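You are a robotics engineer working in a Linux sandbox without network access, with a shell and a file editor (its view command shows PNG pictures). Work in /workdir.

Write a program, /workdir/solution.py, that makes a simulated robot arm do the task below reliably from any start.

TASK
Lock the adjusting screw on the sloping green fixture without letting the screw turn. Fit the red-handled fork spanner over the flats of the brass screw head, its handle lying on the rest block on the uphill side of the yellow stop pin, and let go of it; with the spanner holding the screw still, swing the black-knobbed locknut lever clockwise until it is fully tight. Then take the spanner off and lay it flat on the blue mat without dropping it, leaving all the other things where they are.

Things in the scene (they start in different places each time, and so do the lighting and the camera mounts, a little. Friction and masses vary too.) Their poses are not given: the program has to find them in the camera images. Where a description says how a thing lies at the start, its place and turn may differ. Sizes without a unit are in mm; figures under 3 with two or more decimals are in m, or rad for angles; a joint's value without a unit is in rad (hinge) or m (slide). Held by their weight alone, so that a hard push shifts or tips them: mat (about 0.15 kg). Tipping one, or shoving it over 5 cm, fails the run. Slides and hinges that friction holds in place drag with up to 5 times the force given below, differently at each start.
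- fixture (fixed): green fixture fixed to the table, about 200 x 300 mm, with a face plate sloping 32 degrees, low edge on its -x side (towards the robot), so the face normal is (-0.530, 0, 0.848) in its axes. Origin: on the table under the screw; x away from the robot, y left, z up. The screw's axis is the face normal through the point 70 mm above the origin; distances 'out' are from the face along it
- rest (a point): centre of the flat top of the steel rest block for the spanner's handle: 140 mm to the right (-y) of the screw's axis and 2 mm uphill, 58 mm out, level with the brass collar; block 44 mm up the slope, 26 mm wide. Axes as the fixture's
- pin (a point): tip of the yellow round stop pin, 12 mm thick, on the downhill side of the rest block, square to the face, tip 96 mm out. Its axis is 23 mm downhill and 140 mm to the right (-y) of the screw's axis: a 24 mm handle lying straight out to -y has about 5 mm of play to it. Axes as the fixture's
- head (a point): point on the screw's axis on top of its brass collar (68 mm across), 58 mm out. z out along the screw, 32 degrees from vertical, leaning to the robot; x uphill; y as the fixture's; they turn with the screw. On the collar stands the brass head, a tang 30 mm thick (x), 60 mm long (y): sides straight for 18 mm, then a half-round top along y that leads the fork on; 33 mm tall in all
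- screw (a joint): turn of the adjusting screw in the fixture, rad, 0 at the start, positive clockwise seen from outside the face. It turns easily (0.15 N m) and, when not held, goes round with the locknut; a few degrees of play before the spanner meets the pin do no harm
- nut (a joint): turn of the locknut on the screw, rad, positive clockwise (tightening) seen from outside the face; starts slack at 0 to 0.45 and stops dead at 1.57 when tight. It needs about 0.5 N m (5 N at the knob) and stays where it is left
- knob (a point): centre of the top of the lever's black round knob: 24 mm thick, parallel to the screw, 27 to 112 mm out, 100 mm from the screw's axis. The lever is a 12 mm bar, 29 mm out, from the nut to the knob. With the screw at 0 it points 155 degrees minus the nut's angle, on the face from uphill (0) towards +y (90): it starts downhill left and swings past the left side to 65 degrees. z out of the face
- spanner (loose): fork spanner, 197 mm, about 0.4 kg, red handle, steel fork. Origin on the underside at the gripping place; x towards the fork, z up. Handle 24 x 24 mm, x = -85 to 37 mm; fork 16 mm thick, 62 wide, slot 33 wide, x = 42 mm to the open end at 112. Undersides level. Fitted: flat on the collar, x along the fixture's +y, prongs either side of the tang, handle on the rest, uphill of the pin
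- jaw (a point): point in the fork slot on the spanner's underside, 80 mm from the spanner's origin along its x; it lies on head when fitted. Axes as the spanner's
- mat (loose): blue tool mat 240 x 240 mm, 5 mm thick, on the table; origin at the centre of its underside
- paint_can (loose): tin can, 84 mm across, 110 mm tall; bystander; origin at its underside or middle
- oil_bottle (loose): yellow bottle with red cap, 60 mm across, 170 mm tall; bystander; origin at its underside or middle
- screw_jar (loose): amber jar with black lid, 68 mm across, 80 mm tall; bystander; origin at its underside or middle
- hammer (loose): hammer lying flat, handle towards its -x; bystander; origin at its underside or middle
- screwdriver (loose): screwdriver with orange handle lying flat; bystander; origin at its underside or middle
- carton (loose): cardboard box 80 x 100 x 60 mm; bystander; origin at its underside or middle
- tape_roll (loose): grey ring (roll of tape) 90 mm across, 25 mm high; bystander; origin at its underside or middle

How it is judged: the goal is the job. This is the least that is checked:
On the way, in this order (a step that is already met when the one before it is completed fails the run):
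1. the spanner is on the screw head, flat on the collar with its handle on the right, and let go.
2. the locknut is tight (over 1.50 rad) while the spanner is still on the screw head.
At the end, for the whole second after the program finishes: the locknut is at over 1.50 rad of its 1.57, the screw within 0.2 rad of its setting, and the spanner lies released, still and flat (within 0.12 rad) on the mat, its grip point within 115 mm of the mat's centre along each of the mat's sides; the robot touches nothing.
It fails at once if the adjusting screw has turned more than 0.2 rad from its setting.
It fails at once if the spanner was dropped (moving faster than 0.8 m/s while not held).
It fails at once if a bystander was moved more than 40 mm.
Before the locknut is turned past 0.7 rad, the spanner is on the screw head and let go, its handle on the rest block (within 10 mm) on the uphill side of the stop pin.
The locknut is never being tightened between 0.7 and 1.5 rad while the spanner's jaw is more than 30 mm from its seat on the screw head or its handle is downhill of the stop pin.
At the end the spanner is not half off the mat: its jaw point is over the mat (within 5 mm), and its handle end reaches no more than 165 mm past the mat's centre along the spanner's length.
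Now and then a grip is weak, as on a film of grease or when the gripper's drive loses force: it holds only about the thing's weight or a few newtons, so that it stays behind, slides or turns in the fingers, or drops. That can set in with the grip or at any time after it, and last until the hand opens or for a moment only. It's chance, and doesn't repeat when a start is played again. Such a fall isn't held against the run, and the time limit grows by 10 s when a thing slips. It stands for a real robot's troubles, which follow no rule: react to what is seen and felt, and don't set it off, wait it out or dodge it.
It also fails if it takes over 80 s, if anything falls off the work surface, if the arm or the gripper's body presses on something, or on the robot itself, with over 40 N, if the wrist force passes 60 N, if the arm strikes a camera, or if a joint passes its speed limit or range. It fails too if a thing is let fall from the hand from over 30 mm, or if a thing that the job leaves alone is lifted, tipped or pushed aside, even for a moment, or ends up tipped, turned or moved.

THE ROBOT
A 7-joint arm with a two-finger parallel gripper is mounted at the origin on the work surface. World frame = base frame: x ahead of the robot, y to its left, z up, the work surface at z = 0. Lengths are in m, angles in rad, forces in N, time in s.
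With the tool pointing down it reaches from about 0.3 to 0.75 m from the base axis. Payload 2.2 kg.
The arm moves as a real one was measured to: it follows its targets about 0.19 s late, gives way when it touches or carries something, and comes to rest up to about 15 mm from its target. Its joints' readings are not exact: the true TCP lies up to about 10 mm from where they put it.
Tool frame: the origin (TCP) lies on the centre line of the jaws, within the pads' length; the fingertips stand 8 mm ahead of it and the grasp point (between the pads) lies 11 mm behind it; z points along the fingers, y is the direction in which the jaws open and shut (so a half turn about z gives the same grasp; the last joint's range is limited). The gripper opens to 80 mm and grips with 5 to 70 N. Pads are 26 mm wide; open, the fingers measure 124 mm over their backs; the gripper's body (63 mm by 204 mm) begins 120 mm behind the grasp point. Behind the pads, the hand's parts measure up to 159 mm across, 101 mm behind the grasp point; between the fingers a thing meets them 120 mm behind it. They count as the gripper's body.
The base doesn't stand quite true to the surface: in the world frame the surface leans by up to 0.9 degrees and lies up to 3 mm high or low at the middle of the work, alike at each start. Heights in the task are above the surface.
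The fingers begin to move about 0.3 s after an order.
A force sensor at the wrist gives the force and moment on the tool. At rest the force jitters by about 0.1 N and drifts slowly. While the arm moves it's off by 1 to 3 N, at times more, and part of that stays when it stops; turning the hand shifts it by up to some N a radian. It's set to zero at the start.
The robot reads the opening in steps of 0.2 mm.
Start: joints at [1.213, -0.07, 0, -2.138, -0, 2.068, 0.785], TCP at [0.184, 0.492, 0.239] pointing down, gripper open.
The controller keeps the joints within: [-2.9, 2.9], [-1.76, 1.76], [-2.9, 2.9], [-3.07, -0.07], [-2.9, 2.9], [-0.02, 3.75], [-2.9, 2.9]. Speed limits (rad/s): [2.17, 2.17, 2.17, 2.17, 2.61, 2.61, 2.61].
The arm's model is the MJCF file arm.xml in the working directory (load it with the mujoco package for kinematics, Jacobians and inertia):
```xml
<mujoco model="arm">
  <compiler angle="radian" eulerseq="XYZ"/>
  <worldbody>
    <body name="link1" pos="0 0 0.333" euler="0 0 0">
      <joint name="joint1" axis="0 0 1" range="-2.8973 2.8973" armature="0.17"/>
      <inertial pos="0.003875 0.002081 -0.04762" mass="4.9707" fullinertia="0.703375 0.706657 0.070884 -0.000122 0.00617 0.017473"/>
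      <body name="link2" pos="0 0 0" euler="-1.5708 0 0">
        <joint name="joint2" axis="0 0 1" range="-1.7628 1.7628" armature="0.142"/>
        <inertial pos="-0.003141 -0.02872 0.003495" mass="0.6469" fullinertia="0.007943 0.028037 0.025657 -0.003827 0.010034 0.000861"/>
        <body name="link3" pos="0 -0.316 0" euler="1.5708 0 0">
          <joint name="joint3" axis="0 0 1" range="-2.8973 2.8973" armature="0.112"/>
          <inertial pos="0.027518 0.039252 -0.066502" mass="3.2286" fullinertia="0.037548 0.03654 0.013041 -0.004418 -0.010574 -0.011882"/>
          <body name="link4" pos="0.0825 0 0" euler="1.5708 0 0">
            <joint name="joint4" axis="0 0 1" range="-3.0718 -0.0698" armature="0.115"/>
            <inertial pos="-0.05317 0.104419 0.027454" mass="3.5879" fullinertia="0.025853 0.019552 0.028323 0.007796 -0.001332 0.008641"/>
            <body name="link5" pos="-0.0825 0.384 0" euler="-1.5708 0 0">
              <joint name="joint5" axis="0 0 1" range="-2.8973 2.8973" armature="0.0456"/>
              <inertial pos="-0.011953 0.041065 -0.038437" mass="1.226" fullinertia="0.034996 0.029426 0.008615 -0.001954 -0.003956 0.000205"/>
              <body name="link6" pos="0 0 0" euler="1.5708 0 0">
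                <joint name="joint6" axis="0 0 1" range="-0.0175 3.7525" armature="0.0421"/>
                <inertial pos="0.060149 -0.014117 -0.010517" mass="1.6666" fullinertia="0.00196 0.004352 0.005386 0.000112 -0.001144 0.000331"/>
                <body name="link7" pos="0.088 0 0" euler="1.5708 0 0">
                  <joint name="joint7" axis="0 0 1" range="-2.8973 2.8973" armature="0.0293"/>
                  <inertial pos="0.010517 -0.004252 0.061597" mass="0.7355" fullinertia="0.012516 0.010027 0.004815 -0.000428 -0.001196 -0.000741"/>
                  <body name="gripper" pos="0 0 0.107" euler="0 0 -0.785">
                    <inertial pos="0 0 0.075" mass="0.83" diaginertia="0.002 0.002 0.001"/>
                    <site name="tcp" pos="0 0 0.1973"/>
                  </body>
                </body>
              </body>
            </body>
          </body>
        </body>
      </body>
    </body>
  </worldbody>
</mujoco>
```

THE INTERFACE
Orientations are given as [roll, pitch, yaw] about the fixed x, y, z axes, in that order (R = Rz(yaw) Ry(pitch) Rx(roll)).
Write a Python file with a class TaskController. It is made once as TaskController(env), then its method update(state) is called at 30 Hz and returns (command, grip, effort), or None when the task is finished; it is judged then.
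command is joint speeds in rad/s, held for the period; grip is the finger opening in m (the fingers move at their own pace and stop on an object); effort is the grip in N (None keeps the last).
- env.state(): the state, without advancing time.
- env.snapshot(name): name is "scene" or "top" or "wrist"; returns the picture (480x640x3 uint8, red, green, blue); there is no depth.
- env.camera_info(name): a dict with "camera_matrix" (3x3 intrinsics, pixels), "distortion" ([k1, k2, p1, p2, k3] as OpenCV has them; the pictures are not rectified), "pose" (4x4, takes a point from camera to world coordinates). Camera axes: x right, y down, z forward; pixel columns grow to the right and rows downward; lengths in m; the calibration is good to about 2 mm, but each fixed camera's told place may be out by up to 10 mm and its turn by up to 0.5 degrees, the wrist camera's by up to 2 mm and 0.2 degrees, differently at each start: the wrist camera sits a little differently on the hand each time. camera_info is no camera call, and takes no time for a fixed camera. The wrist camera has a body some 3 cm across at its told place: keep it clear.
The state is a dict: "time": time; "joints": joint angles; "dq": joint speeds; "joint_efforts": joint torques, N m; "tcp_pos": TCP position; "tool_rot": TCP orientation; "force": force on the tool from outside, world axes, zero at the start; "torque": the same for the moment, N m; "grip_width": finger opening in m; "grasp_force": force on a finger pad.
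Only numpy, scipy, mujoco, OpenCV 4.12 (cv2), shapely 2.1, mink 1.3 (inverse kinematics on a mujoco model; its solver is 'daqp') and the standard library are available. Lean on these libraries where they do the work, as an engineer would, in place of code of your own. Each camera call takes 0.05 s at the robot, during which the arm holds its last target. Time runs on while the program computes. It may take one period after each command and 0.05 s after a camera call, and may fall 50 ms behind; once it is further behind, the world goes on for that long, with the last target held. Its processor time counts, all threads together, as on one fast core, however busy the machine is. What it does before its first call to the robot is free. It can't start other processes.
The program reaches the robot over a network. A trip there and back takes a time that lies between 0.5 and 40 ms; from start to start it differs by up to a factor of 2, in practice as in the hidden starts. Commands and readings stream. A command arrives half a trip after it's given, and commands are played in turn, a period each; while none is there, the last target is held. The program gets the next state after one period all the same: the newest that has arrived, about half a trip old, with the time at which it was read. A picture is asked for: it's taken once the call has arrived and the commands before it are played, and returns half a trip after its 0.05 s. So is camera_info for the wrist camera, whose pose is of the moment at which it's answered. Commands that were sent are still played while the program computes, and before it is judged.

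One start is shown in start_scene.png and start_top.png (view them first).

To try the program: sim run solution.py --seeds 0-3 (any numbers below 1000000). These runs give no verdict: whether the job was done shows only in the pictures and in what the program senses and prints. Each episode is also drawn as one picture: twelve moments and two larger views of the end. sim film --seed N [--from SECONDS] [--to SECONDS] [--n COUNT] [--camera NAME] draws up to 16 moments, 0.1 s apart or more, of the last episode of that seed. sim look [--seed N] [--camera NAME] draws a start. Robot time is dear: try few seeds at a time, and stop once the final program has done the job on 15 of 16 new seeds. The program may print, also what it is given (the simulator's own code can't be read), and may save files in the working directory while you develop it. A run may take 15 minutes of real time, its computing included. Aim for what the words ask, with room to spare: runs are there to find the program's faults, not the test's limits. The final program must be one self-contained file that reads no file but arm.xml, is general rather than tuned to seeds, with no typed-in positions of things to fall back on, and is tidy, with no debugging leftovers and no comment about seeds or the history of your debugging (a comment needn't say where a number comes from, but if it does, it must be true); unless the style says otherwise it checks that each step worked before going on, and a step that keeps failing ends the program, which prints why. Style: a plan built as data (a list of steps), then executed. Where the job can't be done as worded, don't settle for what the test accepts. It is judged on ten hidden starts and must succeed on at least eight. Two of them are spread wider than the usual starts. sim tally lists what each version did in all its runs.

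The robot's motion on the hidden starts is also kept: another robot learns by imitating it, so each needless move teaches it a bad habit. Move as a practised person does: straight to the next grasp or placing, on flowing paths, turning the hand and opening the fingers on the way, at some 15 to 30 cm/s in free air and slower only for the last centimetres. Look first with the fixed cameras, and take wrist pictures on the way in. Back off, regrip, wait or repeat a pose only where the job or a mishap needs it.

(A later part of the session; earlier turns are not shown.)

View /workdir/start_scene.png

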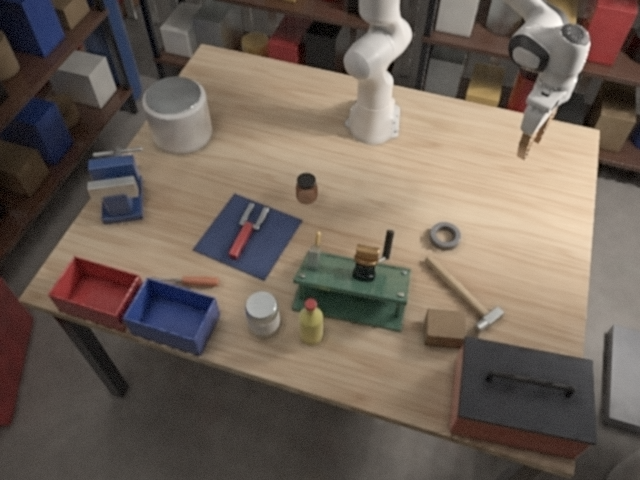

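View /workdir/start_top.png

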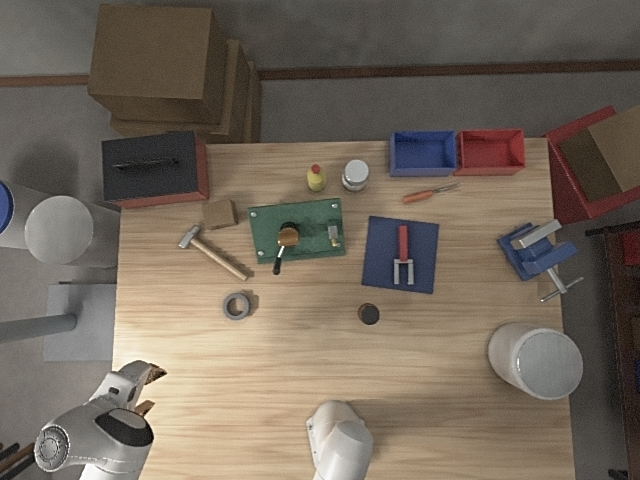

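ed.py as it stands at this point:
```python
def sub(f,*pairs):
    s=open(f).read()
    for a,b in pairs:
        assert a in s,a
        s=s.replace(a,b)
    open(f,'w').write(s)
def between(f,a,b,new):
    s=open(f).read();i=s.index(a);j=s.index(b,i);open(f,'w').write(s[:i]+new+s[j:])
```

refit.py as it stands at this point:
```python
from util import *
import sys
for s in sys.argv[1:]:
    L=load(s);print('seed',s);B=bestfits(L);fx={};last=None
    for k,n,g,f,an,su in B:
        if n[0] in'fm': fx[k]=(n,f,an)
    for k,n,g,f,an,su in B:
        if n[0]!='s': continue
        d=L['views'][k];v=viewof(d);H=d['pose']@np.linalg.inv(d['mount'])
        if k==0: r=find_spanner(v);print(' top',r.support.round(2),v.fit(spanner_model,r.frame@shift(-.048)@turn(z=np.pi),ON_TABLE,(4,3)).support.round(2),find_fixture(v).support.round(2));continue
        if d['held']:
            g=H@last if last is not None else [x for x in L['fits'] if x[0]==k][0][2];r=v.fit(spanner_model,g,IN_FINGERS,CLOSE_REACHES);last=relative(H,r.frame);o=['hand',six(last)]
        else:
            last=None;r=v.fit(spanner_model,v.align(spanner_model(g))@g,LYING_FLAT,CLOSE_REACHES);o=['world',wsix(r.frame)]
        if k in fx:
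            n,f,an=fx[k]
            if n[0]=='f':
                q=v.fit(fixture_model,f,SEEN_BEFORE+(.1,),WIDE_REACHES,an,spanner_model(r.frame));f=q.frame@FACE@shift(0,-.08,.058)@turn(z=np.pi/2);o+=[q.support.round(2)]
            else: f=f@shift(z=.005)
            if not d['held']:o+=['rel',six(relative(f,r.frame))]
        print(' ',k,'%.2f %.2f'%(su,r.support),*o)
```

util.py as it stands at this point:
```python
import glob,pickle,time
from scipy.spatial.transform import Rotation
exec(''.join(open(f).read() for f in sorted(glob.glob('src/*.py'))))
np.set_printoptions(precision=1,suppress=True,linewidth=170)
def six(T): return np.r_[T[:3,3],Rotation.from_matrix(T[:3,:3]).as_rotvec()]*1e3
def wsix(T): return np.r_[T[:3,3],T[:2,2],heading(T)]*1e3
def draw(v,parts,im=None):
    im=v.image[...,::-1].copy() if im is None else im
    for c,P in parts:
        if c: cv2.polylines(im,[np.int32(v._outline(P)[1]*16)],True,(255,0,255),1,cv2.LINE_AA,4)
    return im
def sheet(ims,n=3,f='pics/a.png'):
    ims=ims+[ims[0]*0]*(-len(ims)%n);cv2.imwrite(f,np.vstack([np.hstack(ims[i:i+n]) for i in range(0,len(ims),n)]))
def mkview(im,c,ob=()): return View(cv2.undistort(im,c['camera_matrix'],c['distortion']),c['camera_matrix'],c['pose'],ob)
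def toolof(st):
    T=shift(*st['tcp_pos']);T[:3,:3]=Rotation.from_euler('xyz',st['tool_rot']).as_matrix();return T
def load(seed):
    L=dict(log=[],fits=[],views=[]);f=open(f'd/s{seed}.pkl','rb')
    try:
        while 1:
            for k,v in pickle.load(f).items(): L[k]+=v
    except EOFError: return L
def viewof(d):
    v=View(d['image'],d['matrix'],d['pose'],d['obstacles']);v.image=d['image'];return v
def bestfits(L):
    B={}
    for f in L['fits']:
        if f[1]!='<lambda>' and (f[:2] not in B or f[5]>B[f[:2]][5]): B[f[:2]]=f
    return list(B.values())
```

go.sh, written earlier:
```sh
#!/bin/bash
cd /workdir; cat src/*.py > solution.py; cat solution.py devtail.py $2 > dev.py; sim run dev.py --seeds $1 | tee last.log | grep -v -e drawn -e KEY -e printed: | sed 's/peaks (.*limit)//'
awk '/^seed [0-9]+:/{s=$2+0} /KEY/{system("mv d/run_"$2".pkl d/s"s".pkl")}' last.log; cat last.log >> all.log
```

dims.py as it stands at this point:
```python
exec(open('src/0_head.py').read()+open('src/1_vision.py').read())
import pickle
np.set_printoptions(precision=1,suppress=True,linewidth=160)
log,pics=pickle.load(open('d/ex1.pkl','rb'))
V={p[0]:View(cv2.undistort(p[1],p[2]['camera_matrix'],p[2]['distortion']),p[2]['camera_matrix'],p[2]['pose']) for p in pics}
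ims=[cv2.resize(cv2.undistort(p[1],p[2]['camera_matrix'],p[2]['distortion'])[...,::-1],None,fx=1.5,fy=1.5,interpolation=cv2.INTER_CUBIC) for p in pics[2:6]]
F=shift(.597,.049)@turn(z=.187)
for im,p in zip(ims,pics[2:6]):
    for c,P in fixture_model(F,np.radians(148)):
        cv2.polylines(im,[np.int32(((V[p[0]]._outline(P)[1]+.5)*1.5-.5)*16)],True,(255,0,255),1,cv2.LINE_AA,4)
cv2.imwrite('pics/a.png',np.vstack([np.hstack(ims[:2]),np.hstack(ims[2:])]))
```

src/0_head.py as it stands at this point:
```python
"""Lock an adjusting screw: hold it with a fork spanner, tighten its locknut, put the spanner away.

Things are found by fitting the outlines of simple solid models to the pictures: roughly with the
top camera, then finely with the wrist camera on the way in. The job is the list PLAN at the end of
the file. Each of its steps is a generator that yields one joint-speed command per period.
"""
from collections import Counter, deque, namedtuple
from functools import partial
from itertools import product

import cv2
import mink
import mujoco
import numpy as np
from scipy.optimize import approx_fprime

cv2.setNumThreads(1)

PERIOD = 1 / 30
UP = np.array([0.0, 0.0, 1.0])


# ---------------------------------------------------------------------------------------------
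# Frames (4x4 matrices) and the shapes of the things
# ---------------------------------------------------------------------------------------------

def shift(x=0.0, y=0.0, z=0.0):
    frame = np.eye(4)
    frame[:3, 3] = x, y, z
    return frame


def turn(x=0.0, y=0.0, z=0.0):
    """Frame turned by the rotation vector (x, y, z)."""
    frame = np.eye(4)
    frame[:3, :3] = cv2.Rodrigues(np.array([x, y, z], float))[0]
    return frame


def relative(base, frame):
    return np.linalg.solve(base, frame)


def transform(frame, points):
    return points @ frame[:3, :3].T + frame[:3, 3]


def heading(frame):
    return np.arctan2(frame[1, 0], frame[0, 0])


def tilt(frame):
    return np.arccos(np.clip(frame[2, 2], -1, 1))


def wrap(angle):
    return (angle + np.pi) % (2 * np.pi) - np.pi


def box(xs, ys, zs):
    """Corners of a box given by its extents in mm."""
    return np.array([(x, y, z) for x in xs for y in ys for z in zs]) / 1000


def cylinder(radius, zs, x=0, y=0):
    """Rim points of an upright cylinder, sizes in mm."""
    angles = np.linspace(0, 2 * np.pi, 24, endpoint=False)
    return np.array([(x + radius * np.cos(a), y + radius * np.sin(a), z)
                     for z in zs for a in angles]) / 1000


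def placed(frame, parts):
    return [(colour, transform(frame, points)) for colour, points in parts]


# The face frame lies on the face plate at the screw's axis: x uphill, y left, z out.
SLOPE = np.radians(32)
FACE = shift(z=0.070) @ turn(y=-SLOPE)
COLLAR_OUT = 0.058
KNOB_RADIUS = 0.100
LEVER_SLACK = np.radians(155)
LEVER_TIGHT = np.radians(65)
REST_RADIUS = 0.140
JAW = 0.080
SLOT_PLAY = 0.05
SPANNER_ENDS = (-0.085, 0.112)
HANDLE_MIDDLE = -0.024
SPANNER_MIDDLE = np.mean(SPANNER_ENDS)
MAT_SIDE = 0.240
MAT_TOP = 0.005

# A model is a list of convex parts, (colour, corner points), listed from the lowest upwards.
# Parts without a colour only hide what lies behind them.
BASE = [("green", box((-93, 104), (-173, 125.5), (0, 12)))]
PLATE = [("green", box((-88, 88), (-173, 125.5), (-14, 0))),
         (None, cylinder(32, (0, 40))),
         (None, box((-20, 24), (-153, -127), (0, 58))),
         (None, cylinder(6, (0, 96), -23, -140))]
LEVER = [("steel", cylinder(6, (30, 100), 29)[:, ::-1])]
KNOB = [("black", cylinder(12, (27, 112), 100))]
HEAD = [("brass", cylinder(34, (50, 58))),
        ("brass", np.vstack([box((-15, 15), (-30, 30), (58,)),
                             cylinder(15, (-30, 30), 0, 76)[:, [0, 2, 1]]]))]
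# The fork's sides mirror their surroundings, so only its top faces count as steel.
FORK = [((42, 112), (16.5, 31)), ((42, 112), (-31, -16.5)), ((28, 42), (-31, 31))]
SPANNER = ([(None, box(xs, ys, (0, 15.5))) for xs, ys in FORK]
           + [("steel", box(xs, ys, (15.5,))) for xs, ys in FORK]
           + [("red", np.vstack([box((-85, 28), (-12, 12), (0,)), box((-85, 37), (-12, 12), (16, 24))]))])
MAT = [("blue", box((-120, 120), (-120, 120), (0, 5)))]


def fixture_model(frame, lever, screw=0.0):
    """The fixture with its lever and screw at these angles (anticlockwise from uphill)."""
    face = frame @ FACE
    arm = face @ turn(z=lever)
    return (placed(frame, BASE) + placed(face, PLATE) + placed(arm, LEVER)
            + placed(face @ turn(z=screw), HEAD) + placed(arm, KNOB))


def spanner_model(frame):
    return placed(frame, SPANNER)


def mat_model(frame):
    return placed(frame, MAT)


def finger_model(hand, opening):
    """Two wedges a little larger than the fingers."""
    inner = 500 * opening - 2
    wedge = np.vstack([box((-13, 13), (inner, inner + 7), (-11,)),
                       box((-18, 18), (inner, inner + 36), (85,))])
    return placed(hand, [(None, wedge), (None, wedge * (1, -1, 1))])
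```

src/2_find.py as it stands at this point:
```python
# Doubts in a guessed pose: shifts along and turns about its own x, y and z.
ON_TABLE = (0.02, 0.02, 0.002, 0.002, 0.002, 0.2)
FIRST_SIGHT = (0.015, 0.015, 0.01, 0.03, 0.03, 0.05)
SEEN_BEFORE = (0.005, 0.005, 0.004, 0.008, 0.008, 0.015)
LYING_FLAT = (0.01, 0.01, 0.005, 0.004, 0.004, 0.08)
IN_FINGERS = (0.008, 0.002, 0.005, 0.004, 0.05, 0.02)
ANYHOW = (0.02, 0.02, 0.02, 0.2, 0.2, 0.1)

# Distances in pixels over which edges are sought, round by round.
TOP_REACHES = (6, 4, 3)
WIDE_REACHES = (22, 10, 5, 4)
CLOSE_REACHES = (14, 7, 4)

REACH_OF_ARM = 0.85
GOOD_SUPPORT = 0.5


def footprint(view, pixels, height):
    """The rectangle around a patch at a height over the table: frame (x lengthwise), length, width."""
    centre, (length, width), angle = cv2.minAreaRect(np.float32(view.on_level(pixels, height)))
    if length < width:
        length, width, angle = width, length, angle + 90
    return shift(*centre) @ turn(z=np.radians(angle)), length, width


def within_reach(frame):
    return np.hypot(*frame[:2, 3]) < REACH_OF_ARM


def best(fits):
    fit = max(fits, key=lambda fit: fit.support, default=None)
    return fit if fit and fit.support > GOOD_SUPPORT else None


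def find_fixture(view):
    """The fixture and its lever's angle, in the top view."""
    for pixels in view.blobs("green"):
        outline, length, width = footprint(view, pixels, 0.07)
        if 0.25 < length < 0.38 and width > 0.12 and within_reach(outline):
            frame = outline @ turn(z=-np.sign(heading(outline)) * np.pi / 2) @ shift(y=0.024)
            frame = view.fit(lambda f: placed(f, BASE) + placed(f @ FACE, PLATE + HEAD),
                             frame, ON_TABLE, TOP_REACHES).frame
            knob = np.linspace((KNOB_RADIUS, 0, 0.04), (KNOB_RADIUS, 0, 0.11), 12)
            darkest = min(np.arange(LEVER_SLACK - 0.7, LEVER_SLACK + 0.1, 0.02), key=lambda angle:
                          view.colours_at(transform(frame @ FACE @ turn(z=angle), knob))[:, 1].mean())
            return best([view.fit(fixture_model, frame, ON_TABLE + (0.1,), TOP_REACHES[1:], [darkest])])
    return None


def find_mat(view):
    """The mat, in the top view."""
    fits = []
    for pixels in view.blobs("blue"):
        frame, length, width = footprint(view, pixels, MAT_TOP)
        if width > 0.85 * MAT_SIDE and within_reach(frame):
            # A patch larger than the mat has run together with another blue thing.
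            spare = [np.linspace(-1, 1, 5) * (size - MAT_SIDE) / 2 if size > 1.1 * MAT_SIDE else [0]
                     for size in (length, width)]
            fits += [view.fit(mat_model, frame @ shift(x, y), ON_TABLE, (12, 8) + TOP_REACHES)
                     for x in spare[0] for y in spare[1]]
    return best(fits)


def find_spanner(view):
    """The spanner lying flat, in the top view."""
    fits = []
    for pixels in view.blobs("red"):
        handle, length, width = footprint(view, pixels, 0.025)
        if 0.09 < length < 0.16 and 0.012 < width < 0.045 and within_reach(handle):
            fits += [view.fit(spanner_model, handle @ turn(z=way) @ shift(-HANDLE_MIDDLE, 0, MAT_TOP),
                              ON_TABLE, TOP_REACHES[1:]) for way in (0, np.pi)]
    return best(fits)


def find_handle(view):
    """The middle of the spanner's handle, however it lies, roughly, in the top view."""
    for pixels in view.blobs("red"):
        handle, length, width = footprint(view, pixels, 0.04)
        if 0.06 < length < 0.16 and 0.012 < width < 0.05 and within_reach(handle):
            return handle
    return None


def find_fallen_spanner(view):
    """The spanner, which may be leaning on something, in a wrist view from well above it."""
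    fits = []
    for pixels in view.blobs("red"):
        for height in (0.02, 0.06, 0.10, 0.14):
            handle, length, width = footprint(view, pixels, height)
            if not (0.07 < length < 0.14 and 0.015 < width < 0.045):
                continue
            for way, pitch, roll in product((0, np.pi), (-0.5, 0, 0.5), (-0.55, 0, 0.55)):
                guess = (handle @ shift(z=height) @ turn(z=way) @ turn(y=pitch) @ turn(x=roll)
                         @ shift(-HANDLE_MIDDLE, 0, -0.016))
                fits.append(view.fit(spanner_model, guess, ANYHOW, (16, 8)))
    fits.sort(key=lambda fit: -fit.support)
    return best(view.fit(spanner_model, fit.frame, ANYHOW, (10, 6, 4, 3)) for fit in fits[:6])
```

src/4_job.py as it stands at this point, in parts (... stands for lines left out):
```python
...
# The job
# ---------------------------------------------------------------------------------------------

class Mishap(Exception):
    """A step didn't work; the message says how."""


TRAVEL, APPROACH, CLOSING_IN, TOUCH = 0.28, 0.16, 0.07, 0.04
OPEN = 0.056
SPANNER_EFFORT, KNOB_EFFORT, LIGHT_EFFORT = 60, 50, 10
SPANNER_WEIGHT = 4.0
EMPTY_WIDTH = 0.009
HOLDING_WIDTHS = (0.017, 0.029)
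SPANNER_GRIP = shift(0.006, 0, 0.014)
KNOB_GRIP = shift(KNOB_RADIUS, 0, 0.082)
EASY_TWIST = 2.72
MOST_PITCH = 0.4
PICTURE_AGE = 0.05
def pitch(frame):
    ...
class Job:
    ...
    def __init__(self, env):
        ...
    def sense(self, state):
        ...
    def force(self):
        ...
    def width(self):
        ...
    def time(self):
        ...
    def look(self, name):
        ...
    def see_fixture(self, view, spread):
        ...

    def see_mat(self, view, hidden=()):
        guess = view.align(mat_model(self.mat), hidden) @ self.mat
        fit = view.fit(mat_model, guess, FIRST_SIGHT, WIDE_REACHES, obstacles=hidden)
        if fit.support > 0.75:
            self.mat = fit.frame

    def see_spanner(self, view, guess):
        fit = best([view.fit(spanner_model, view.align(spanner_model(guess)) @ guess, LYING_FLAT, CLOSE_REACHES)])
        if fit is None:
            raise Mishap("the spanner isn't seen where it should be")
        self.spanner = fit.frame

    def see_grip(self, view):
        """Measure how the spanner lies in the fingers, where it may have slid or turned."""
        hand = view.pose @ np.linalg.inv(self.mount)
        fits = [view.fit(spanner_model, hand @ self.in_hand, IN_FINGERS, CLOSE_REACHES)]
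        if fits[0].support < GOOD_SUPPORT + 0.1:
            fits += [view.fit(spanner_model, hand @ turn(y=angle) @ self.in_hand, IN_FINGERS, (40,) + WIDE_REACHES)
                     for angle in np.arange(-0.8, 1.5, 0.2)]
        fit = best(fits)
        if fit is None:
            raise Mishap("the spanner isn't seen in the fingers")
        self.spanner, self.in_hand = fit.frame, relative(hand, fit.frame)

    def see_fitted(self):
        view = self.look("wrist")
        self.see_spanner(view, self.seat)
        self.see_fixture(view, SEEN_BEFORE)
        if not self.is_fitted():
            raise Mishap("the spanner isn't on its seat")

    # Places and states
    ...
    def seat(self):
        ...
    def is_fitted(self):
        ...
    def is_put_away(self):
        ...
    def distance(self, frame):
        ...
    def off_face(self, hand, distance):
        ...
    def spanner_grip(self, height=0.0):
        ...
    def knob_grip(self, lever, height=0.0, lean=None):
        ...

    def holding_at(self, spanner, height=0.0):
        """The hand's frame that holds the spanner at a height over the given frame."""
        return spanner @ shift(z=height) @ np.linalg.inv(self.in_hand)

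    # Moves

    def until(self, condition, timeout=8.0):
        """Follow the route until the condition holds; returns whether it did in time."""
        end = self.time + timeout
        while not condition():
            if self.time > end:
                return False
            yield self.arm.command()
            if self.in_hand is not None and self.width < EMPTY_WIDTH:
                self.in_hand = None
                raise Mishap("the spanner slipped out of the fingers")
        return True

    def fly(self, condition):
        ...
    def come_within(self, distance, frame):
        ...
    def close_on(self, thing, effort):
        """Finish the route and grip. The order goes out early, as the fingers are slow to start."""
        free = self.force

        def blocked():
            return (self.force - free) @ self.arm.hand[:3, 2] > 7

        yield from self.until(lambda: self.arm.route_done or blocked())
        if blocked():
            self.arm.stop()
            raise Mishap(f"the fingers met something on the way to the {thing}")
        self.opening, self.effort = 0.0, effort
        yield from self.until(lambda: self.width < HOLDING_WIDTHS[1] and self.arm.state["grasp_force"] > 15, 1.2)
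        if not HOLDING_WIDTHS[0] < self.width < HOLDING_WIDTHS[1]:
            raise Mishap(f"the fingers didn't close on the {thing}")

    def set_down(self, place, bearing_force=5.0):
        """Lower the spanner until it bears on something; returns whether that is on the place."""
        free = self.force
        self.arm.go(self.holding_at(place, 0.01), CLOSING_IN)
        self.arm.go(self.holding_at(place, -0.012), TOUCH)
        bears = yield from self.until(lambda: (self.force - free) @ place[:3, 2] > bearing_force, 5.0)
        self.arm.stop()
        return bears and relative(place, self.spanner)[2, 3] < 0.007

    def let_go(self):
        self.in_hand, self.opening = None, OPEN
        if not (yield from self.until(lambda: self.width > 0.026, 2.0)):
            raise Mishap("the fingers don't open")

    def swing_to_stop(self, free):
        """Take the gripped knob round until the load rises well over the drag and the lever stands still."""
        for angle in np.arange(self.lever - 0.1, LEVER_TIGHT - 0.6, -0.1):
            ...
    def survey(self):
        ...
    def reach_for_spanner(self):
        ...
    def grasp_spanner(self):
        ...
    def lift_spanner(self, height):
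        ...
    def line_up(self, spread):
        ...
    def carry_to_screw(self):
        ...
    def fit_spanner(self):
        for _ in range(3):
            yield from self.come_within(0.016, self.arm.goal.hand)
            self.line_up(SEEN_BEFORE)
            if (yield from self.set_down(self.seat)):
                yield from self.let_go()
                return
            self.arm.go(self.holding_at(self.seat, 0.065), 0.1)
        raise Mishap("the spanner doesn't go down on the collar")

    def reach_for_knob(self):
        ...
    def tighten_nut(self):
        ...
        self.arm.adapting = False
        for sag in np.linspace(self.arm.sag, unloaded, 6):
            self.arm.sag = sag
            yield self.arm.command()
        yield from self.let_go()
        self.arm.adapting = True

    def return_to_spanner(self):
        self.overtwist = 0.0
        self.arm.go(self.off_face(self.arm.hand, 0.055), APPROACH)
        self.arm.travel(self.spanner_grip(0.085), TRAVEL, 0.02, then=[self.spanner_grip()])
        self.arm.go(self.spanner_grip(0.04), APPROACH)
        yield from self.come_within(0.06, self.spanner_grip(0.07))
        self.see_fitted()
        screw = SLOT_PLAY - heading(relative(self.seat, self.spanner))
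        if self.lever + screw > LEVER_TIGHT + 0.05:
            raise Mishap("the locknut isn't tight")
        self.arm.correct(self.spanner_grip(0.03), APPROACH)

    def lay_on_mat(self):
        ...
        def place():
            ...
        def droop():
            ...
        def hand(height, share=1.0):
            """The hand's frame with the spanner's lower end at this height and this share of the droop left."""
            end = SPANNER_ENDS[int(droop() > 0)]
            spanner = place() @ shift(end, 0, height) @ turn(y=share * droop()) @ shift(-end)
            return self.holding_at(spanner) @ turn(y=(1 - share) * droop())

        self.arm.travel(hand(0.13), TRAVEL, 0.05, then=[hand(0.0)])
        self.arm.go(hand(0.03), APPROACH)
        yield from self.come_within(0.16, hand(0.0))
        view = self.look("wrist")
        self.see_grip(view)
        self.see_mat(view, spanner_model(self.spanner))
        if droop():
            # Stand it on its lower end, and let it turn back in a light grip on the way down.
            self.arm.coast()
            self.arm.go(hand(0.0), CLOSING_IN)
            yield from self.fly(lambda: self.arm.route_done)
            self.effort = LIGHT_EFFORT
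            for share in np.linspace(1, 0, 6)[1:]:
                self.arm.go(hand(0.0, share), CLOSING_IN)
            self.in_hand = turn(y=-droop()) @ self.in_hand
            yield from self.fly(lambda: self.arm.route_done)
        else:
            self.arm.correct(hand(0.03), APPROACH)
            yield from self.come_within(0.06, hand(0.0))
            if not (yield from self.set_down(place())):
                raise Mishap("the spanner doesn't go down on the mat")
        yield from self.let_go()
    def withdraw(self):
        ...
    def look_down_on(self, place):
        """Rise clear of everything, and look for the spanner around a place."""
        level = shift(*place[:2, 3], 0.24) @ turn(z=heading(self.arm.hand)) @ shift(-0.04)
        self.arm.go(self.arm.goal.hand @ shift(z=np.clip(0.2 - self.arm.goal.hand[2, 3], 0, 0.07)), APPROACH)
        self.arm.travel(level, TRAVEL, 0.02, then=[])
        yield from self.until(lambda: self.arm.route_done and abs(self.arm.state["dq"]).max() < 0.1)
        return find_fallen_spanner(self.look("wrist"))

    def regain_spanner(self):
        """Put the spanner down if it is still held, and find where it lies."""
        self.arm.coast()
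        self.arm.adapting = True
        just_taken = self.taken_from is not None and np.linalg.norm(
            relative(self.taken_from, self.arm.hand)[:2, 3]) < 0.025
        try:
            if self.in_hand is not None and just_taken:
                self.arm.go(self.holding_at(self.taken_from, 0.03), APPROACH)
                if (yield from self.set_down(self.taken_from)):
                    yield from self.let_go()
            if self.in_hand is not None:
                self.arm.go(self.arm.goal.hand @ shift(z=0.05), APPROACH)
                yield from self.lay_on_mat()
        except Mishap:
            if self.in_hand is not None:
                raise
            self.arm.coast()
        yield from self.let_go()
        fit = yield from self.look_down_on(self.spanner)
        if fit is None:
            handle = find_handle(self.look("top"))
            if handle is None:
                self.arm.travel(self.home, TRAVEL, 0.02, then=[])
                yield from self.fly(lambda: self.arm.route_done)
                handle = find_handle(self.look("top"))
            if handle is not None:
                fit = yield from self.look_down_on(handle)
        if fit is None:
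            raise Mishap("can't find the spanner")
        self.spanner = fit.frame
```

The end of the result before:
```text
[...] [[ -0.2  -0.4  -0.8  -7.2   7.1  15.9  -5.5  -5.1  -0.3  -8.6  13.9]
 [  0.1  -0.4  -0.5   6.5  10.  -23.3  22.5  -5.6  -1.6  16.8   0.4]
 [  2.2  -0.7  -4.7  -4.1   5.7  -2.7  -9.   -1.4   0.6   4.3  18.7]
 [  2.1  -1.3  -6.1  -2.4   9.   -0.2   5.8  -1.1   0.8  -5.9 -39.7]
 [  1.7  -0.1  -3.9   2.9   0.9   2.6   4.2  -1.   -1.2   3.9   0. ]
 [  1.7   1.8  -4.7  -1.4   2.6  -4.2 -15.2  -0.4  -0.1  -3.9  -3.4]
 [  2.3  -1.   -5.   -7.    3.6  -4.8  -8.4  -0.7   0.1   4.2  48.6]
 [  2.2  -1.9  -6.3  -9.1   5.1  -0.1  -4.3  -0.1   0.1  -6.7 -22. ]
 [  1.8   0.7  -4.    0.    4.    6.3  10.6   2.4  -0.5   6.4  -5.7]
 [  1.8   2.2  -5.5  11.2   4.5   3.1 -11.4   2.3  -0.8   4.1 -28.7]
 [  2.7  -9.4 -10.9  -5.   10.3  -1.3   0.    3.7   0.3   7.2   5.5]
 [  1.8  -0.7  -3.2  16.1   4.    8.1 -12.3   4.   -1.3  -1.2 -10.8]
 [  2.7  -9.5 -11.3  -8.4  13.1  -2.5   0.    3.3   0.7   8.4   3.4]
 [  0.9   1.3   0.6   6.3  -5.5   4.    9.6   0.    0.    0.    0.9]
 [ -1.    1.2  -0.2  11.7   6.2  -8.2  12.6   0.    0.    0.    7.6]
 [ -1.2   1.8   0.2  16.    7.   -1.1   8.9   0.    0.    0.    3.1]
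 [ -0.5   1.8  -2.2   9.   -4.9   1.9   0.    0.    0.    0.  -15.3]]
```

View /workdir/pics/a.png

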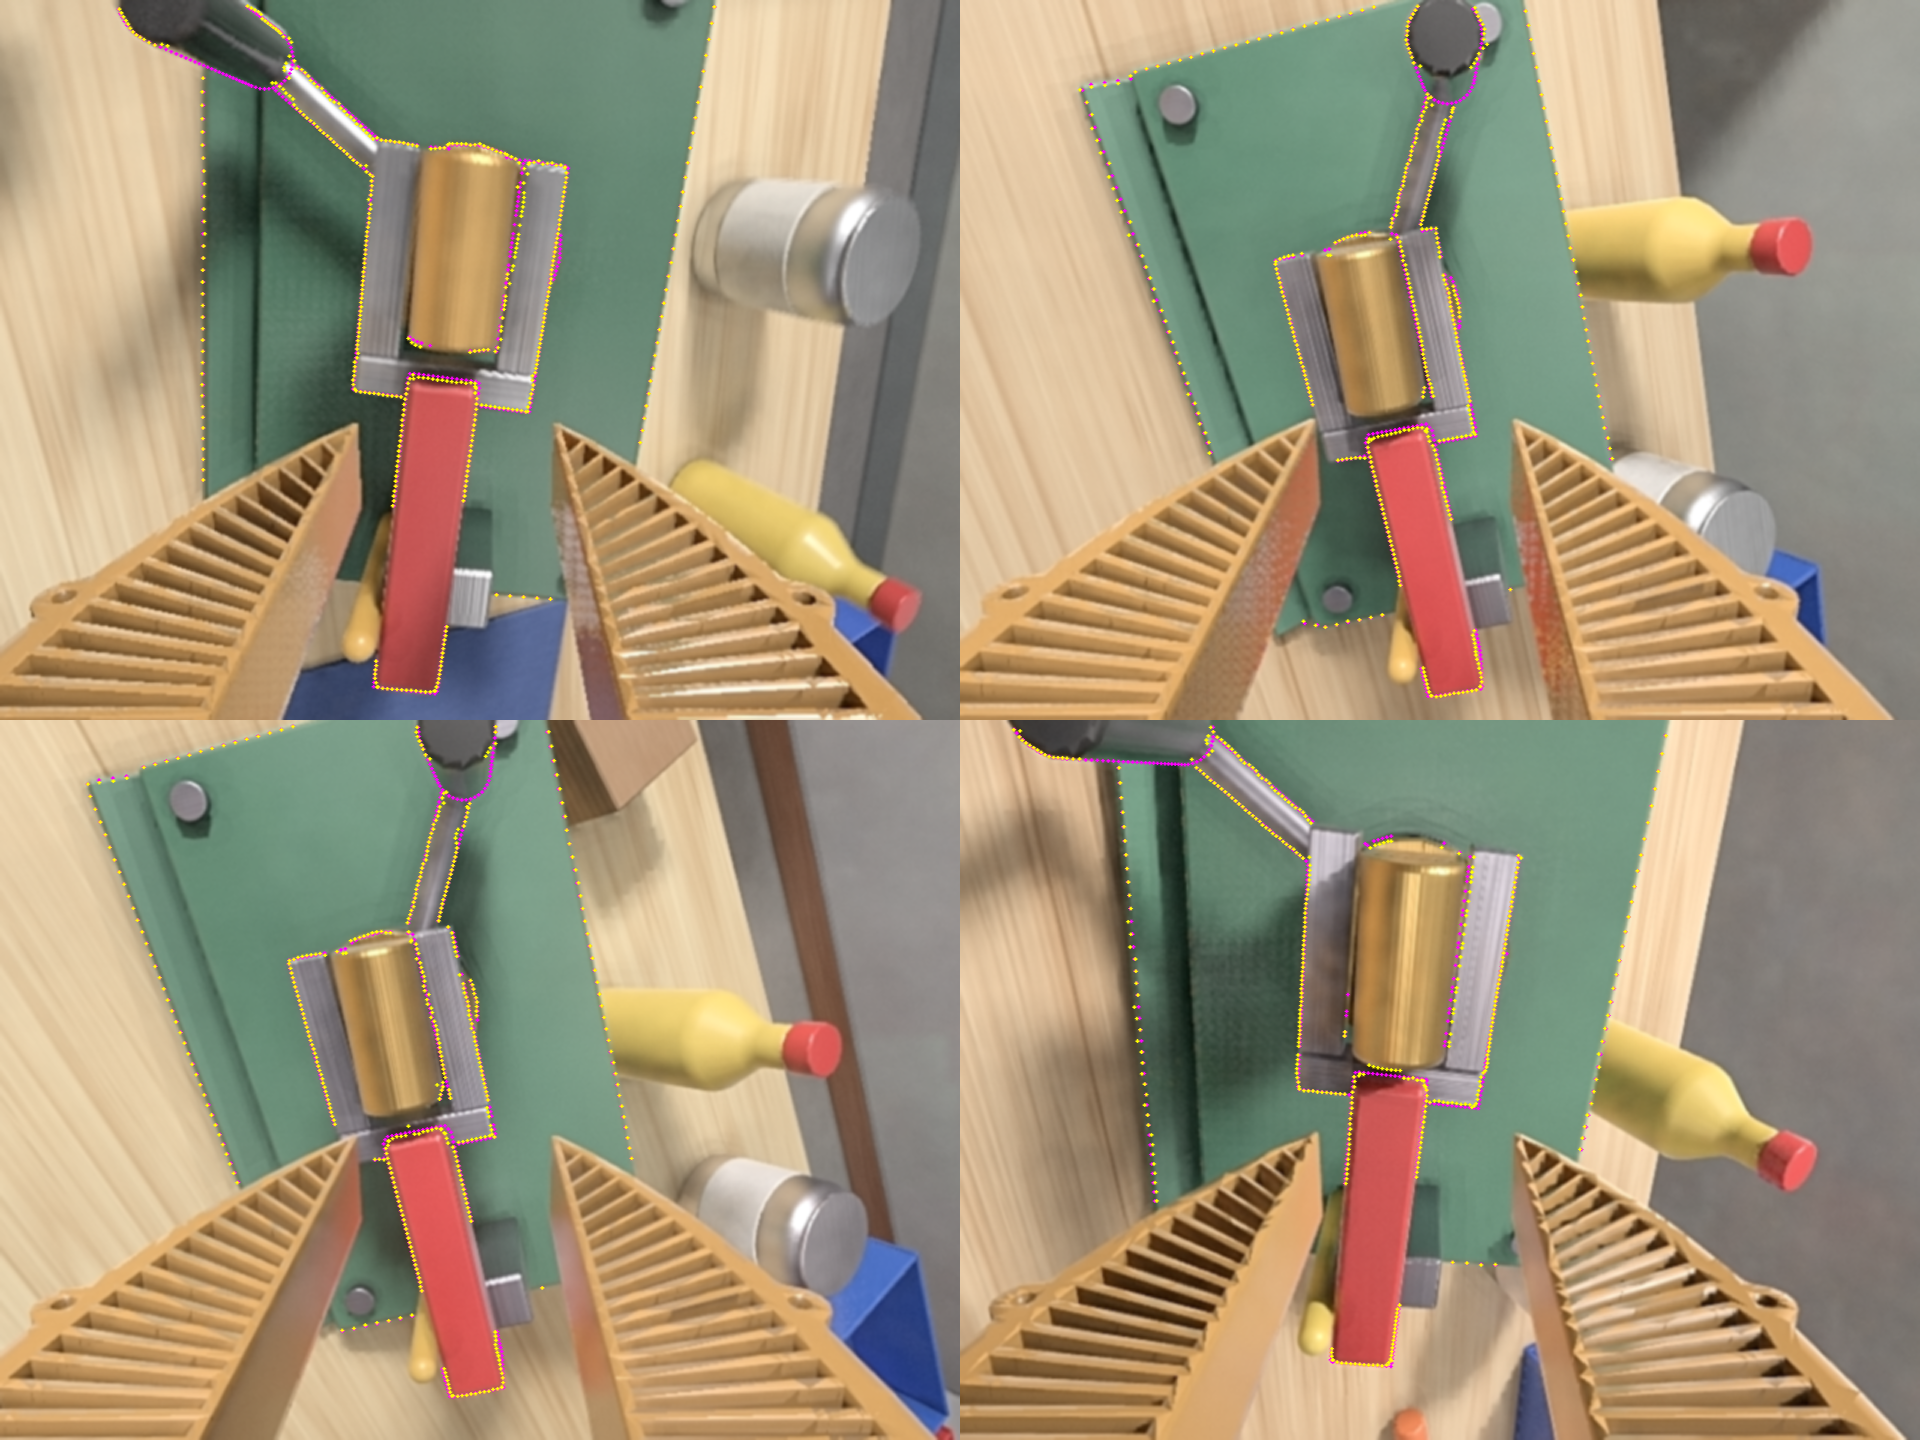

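```bash
cd /workdir; python - <<'E'
from ed import *
sub('src/0_head.py',('box((-93, 104), (-173, 125.5), (0, 12))','box((-94.5, 105), (-175, 124.5), (0, 12))'),('box((-88, 88), (-173, 125.5), (-14, 0))','box((-90, 90), (-175, 124.5), (-14, 0))'),
('KNOB = [("black", cylinder(12, (27, 112), 100))]','KNOB = [(None, cylinder(12, (27, 90), 100)), ("black", cylinder(11.5, (90, 112), 100))]'))
between('src/2_find.py','def best(','def find_fixture','''def best(fits, likely=()):
    """The best supported fit, if any is good enough. The likely ones get the benefit of the doubt."""
    rated = [(fit.support, fit) for fit in fits] + [(fit.support + 0.07, fit) for fit in likely]
    _, fit = max(rated, key=lambda pair: pair[0], default=(0, None))
    return fit if fit and fit.support > LEAST_SUPPORT else None


''')
sub('src/2_find.py',('GOOD_SUPPORT = 0.5','LEAST_SUPPORT, GOOD_SUPPORT = 0.5, 0.66'),
('''def find_fallen_spanner(view):
    """The spanner, which may be leaning on something, in a wrist view from well above it."""''','''def fit_flat_spanner(view, guess):
    return view.fit(spanner_model, view.align(spanner_model(guess)) @ guess, LYING_FLAT, CLOSE_REACHES)


def find_fallen_spanner(view, surfaces):
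    """The spanner in a wrist view from well above: flat on one of these frames, or leaning anyhow."""'''),
('''    return best(view.fit(spanner_model, fit.frame, ANYHOW, (10, 6, 4, 3)) for fit in fits[:6])
''','''    fits = [view.fit(spanner_model, fit.frame, ANYHOW, (10, 6, 4, 3)) for fit in fits[:6]]
    guesses = list(surfaces)
    for surface, fit in product(surfaces, fits[:3]):
        lying = relative(surface, fit.frame)
        guesses.append(surface @ shift(*lying[:2, 3]) @ turn(z=heading(lying)))
    return best(fits, likely=[fit_flat_spanner(view, guess) for guess in guesses])
'''))
f='src/4_job.py'
between(f,'    def see_spanner','    def see_fitted','''    def see_spanner(self, view, guess):
        flat = fit_flat_spanner(view, guess)
        others = [] if flat.support > GOOD_SUPPORT else [view.fit(spanner_model, flat.frame, ANYHOW, WIDE_REACHES)]
        fit = best(others, likely=[flat])
        if fit is None:
            raise Mishap("the spanner isn't seen where it should be")
        self.spanner = fit.frame

    def see_grip(self, view):
        """Measure how the spanner lies in the fingers, where it may have slid or turned."""
        hand = view.pose @ np.linalg.inv(self.mount)
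        as_before = view.fit(spanner_model, hand @ self.in_hand, IN_FINGERS, CLOSE_REACHES)
        others = [] if as_before.support > GOOD_SUPPORT else [
            view.fit(spanner_model, hand @ turn(y=angle) @ self.in_hand, IN_FINGERS, (40,) + WIDE_REACHES)
            for angle in np.arange(-0.8, 1.5, 0.2)]
        fit = best(others, likely=[as_before])
        if fit is None:
            raise Mishap("the spanner isn't seen in the fingers")
        self.spanner, self.in_hand = fit.frame, relative(hand, fit.frame)

''')
sub(f,('CLOSING_IN, TOUCH = 0.28, 0.16, 0.07, 0.04','CLOSING_IN, TOUCH = 0.28, 0.16, 0.07, 0.017'),
('''        self.arm.go(self.holding_at(place, 0.01), CLOSING_IN)
        self.arm.go(self.holding_at(place, -0.012), TOUCH)
        bears = yield from self.until(lambda: (self.force - free) @ place[:3, 2] > bearing_force, 5.0)
        self.arm.stop()
        return bears and relative(place, self.spanner)[2, 3] < 0.007
''','''        for height, speed in ((0.012, CLOSING_IN), (0.005, 2 * TOUCH), (-0.012, TOUCH)):
            self.arm.go(self.holding_at(place, height), speed)
        bears = yield from self.until(lambda: (self.force - free) @ place[:3, 2] > 4.5, 5.0)
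        self.arm.stop()
        if not bears or relative(place, self.spanner)[2, 3] > 0.007:
            return False
        yield from self.let_go(easing_to=free + SPANNER_WEIGHT * UP)
        return True
'''),('place, bearing_force=5.0','place'),('Lower the spanner until it bears on something; returns whether that is on the place.','Lower the spanner until it bears on something. If that is the place, let go and return True.'),
('''    def let_go(self):
        self.in_hand, self.opening = None, OPEN
        if not (yield from self.until(lambda: self.width > 0.026, 2.0)):''','''    def let_go(self, easing_to=None):
        self.in_hand, self.opening = None, OPEN
        if not (yield from self.until(lambda: self.width > 0.026, 2.0, easing_to)):'''),
('''timeout=8.0):
        """Follow the route until the condition holds; returns whether it did in time."""''','''timeout=8.0, easing_to=None):
        """Follow the route until the condition holds; returns whether it did in time.

        With easing_to, the hand gives way until that is the force on it.
        """'''),
('''                return False
            yield self.arm.command()''','''                return False
            if easing_to is not None:
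                self.arm.push(3 * PERIOD * np.clip(self.force - easing_to, -10, 10))
            yield self.arm.command()'''),
('''            if (yield from self.set_down(self.seat)):
                yield from self.let_go()
''','''            if (yield from self.set_down(self.seat)):
'''),
('''            yield from self.fly(lambda: self.arm.route_done)
        else:''','''            yield from self.fly(lambda: self.arm.route_done)
            yield from self.let_go()
        else:'''),('''go down on the mat")
        yield from self.let_go()
''','''go down on the mat")
'''),('''                if (yield from self.set_down(self.taken_from)):
                    yield from self.let_go()
''','''                yield from self.set_down(self.taken_from)
'''),('find_fallen_spanner(self.look("wrist"))','find_fallen_spanner(self.look("wrist"), [self.mat, self.seat, self.fixture @ FACE])'),
('''> 15, 1.2)
''','''> 15, 1.2)
        self.arm.stop()
'''))
E
python refit.py 2 3 4 5 | grep -e top -e rel; cat > summ.py <<'E'
from util import *
import sys
for s in sys.argv[1:]:
    L=load(s);B=bestfits(L);l=L['log'];o={}
    for x in l: o[x['step'][:9]]=max(o.get(x['step'][:9],0),round(float(np.linalg.norm(x['force']))))
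    print('seed',s,'F',wsix(B[0][3])[[0,1,5]],'minsup',{n:round(float(min(f[5] for f in B if f[1][0]==n)),2) for n in 'fms'},{k:v for k,v in o.items() if v>7})
    for a,b in zip(l,l[1:]):
        if a['in_hand'] is not None and b['in_hand'] is None:
            P=a['fixture']@FACE@shift(0,-.08,.058)@turn(z=np.pi/2) if a['step'][0]=='f' else a['mat']@shift(z=.005)
            print('   rel',a['step'][:3],six(relative(P,b['spanner']))[:3] if a['step'][0]!='f' else six(relative(P,b['spanner'])),'inhand',six(a['in_hand'])[[0,2,4]],end='')
    T=[x for x in l if x['step']=='return_to_spanner']
    if T:
        i=[id(x) for x in l].index(id(T[-1]));print('  lever hand %.1f seen %.1f'%(np.degrees(T[-1]['lever']),np.degrees(l[i+1]['lever'])),end='')
    print()
E
./go.sh 5-8; python summ.py 5 6 7 8
```

```text
 top 1.0 0.47 0.79
  1 0.80 0.95 world [ 442.4 -229.1    7.8   -2.2   26.8 1370. ] rel [-19.2  64.7  -1.6  -0.1   0.2 -31.6]
  6 0.77 0.87 world [ 495.5   97.3  122.  -532.7   90.1 1402.3] 0.84 rel [ -1.5   3.2  -0.1  -2.8  -1.4 -30.3]
  7 0.72 0.89 world [ 496.1   94.1  121.  -532.    86.1 1392.8] 0.86 rel [ -1.2   3.1  -0.4  -1.4  -5.7 -40.5]
 top 1.0 0.49 0.91
  1 0.82 0.98 world [  593.   -353.     10.1    -0.3    30.4 -2863.5] rel [  28.3   -8.6    0.4    0.4   -0.1 1978.6]
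  7 0.63 0.93 world [ 634.8    1.8  120.7 -544.4   -5.4 1592.7] 0.86 rel [ -0.7   1.8   0.9   2.2   3.4 -31. ]
  8 0.73 0.89 world [ 637.    -1.6  123.6 -545.4   -7.9 1588.9] 0.89 rel [ -0.2   3.    0.8  -5.4  -1.3 -41.4]
 top 1.0 0.49 0.86
  1 0.86 0.98 world [  425.6  -312.4     8.5    -3.8    29.8 -1313.2] rel [  -6.1  -20.     0.5   -0.5   -0.2 1947.5]
  6 0.78 0.89 world [ 586.3  125.3  118.6 -531.7   86.9 1398.9] 0.88 rel [ -0.9   3.1  -0.1  -5.7  -3.  -30.4]
  7 0.76 0.93 world [ 588.2  121.5  118.2 -530.6   82.3 1396.8] 0.94 rel [ -0.7   2.8  -1.7   2.7  -2.  -39.2]
 top 1.0 0.54 0.87
  1 0.76 0.97 world [  441.8  -207.4     8.2     0.6    20.9 -2710.7] rel [  37.9  -23.3    0.3   -0.2    0.1 2172.9]
  6 0.64 0.78 world [ 627.9  130.9  118.7 -546.4   50.4 1479. ] 0.86 rel [  2.3   1.7   0.7  -0.5  -6.4 -23.4]
  7 0.64 0.79 world [ 629.5  129.6  119.  -545.    56.1 1466.9] 0.83 rel [  1.    2.4  -1.7   0.5  -0.6 -32.5]
seed 5: ran (26.45 s)
  : {'wrist_N': 19.19, 'joint_speed': 0.69}
    Done: the locknut is tight and the spanner lies on the mat.
seed 6: ran (33.14 s, 0.22 s of it while the program computed)
  : {'wrist_N': 17.12, 'joint_speed': 0.74}
    21.2 s, 'take it off': the spanner slides in the fingers
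    Done: the locknut is tight and the spanner lies on the mat.
seed 7: ran (27.89 s, 0.05 s of it while the program computed)
  : {'wrist_N': 21.82, 'joint_speed': 0.61}
    Done: the locknut is tight and the spanner lies on the mat.
seed 8: ran (27.53 s, 0.05 s of it while the program computed)
  : {'wrist_N': 24.98, 'joint_speed': 0.71}
    Done: the locknut is tight and the spanner lies on the mat.
4 run
seed 5 F [656.5 200.9 -91.8] minsup {'f': 0.84, 'm': 0.94, 's': 0.73} {'grasp_spa': 8, 'lift_span': 15, 'fit_spann': 8, 'tighten_n': 21, 'lay_on_ma': 19}
   rel fit [ 0.3 -0.8  0.9 -2.5 -1.   4.3] inhand [  -1.   -20.  -173.9]   rel lay [-13.4  -3.6  -2.7] inhand [ -6.6 -17.  -22.7]  lever hand 56.4 seen 59.6
seed 6 F [655.2  78.2 -60. ] minsup {'f': 0.77, 'm': 0.86, 's': 0.72} {'grasp_spa': 9, 'lift_span': 12, 'fit_spann': 8, 'tighten_n': 18, 'regain_sp': 9, 'lay_on_ma': 8}
   rel fit [-0.   0.1 -2.2 -0.3 -0.1  2.5] inhand [ -4.3 -17.9  -7.3]   rel reg [ 406.6 -161.5  160.1] inhand [ -9.6 -24.4  60.5]   rel lay [-13.9  -2.7   3.2] inhand [ -3.7 -18.  -54.7]  lever hand 54.6 seen 59.9
seed 7 F [ 605.4  110.8 -102.9] minsup {'f': 0.84, 'm': 0.91, 's': 0.82} {'grasp_spa': 9, 'lift_span': 13, 'tighten_n': 24}
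   rel fit [ 0.2  0.5 -1.5 -0.9 -1.2  2. ] inhand [ -4.9 -18.5 -23.9]   rel lay [-13.3   2.2  -3.7] inhand [ -7.2 -17.8 -22.8]  lever hand 55.9 seen 59.8
seed 8 F [558.8 152.3 114.2] minsup {'f': 0.83, 'm': 0.95, 's': 0.83} {'lift_span': 12, 'tighten_n': 26}
   rel fit [-1.4 -1.   2.3 -0.6  3.7  4.4] inhand [ -3.5 -16.8 -18.3]   rel lay [-3.8 13.2 -1.7] inhand [ -5.9 -16.1 -14.5]  lever hand 57.2 seen 59.6
```

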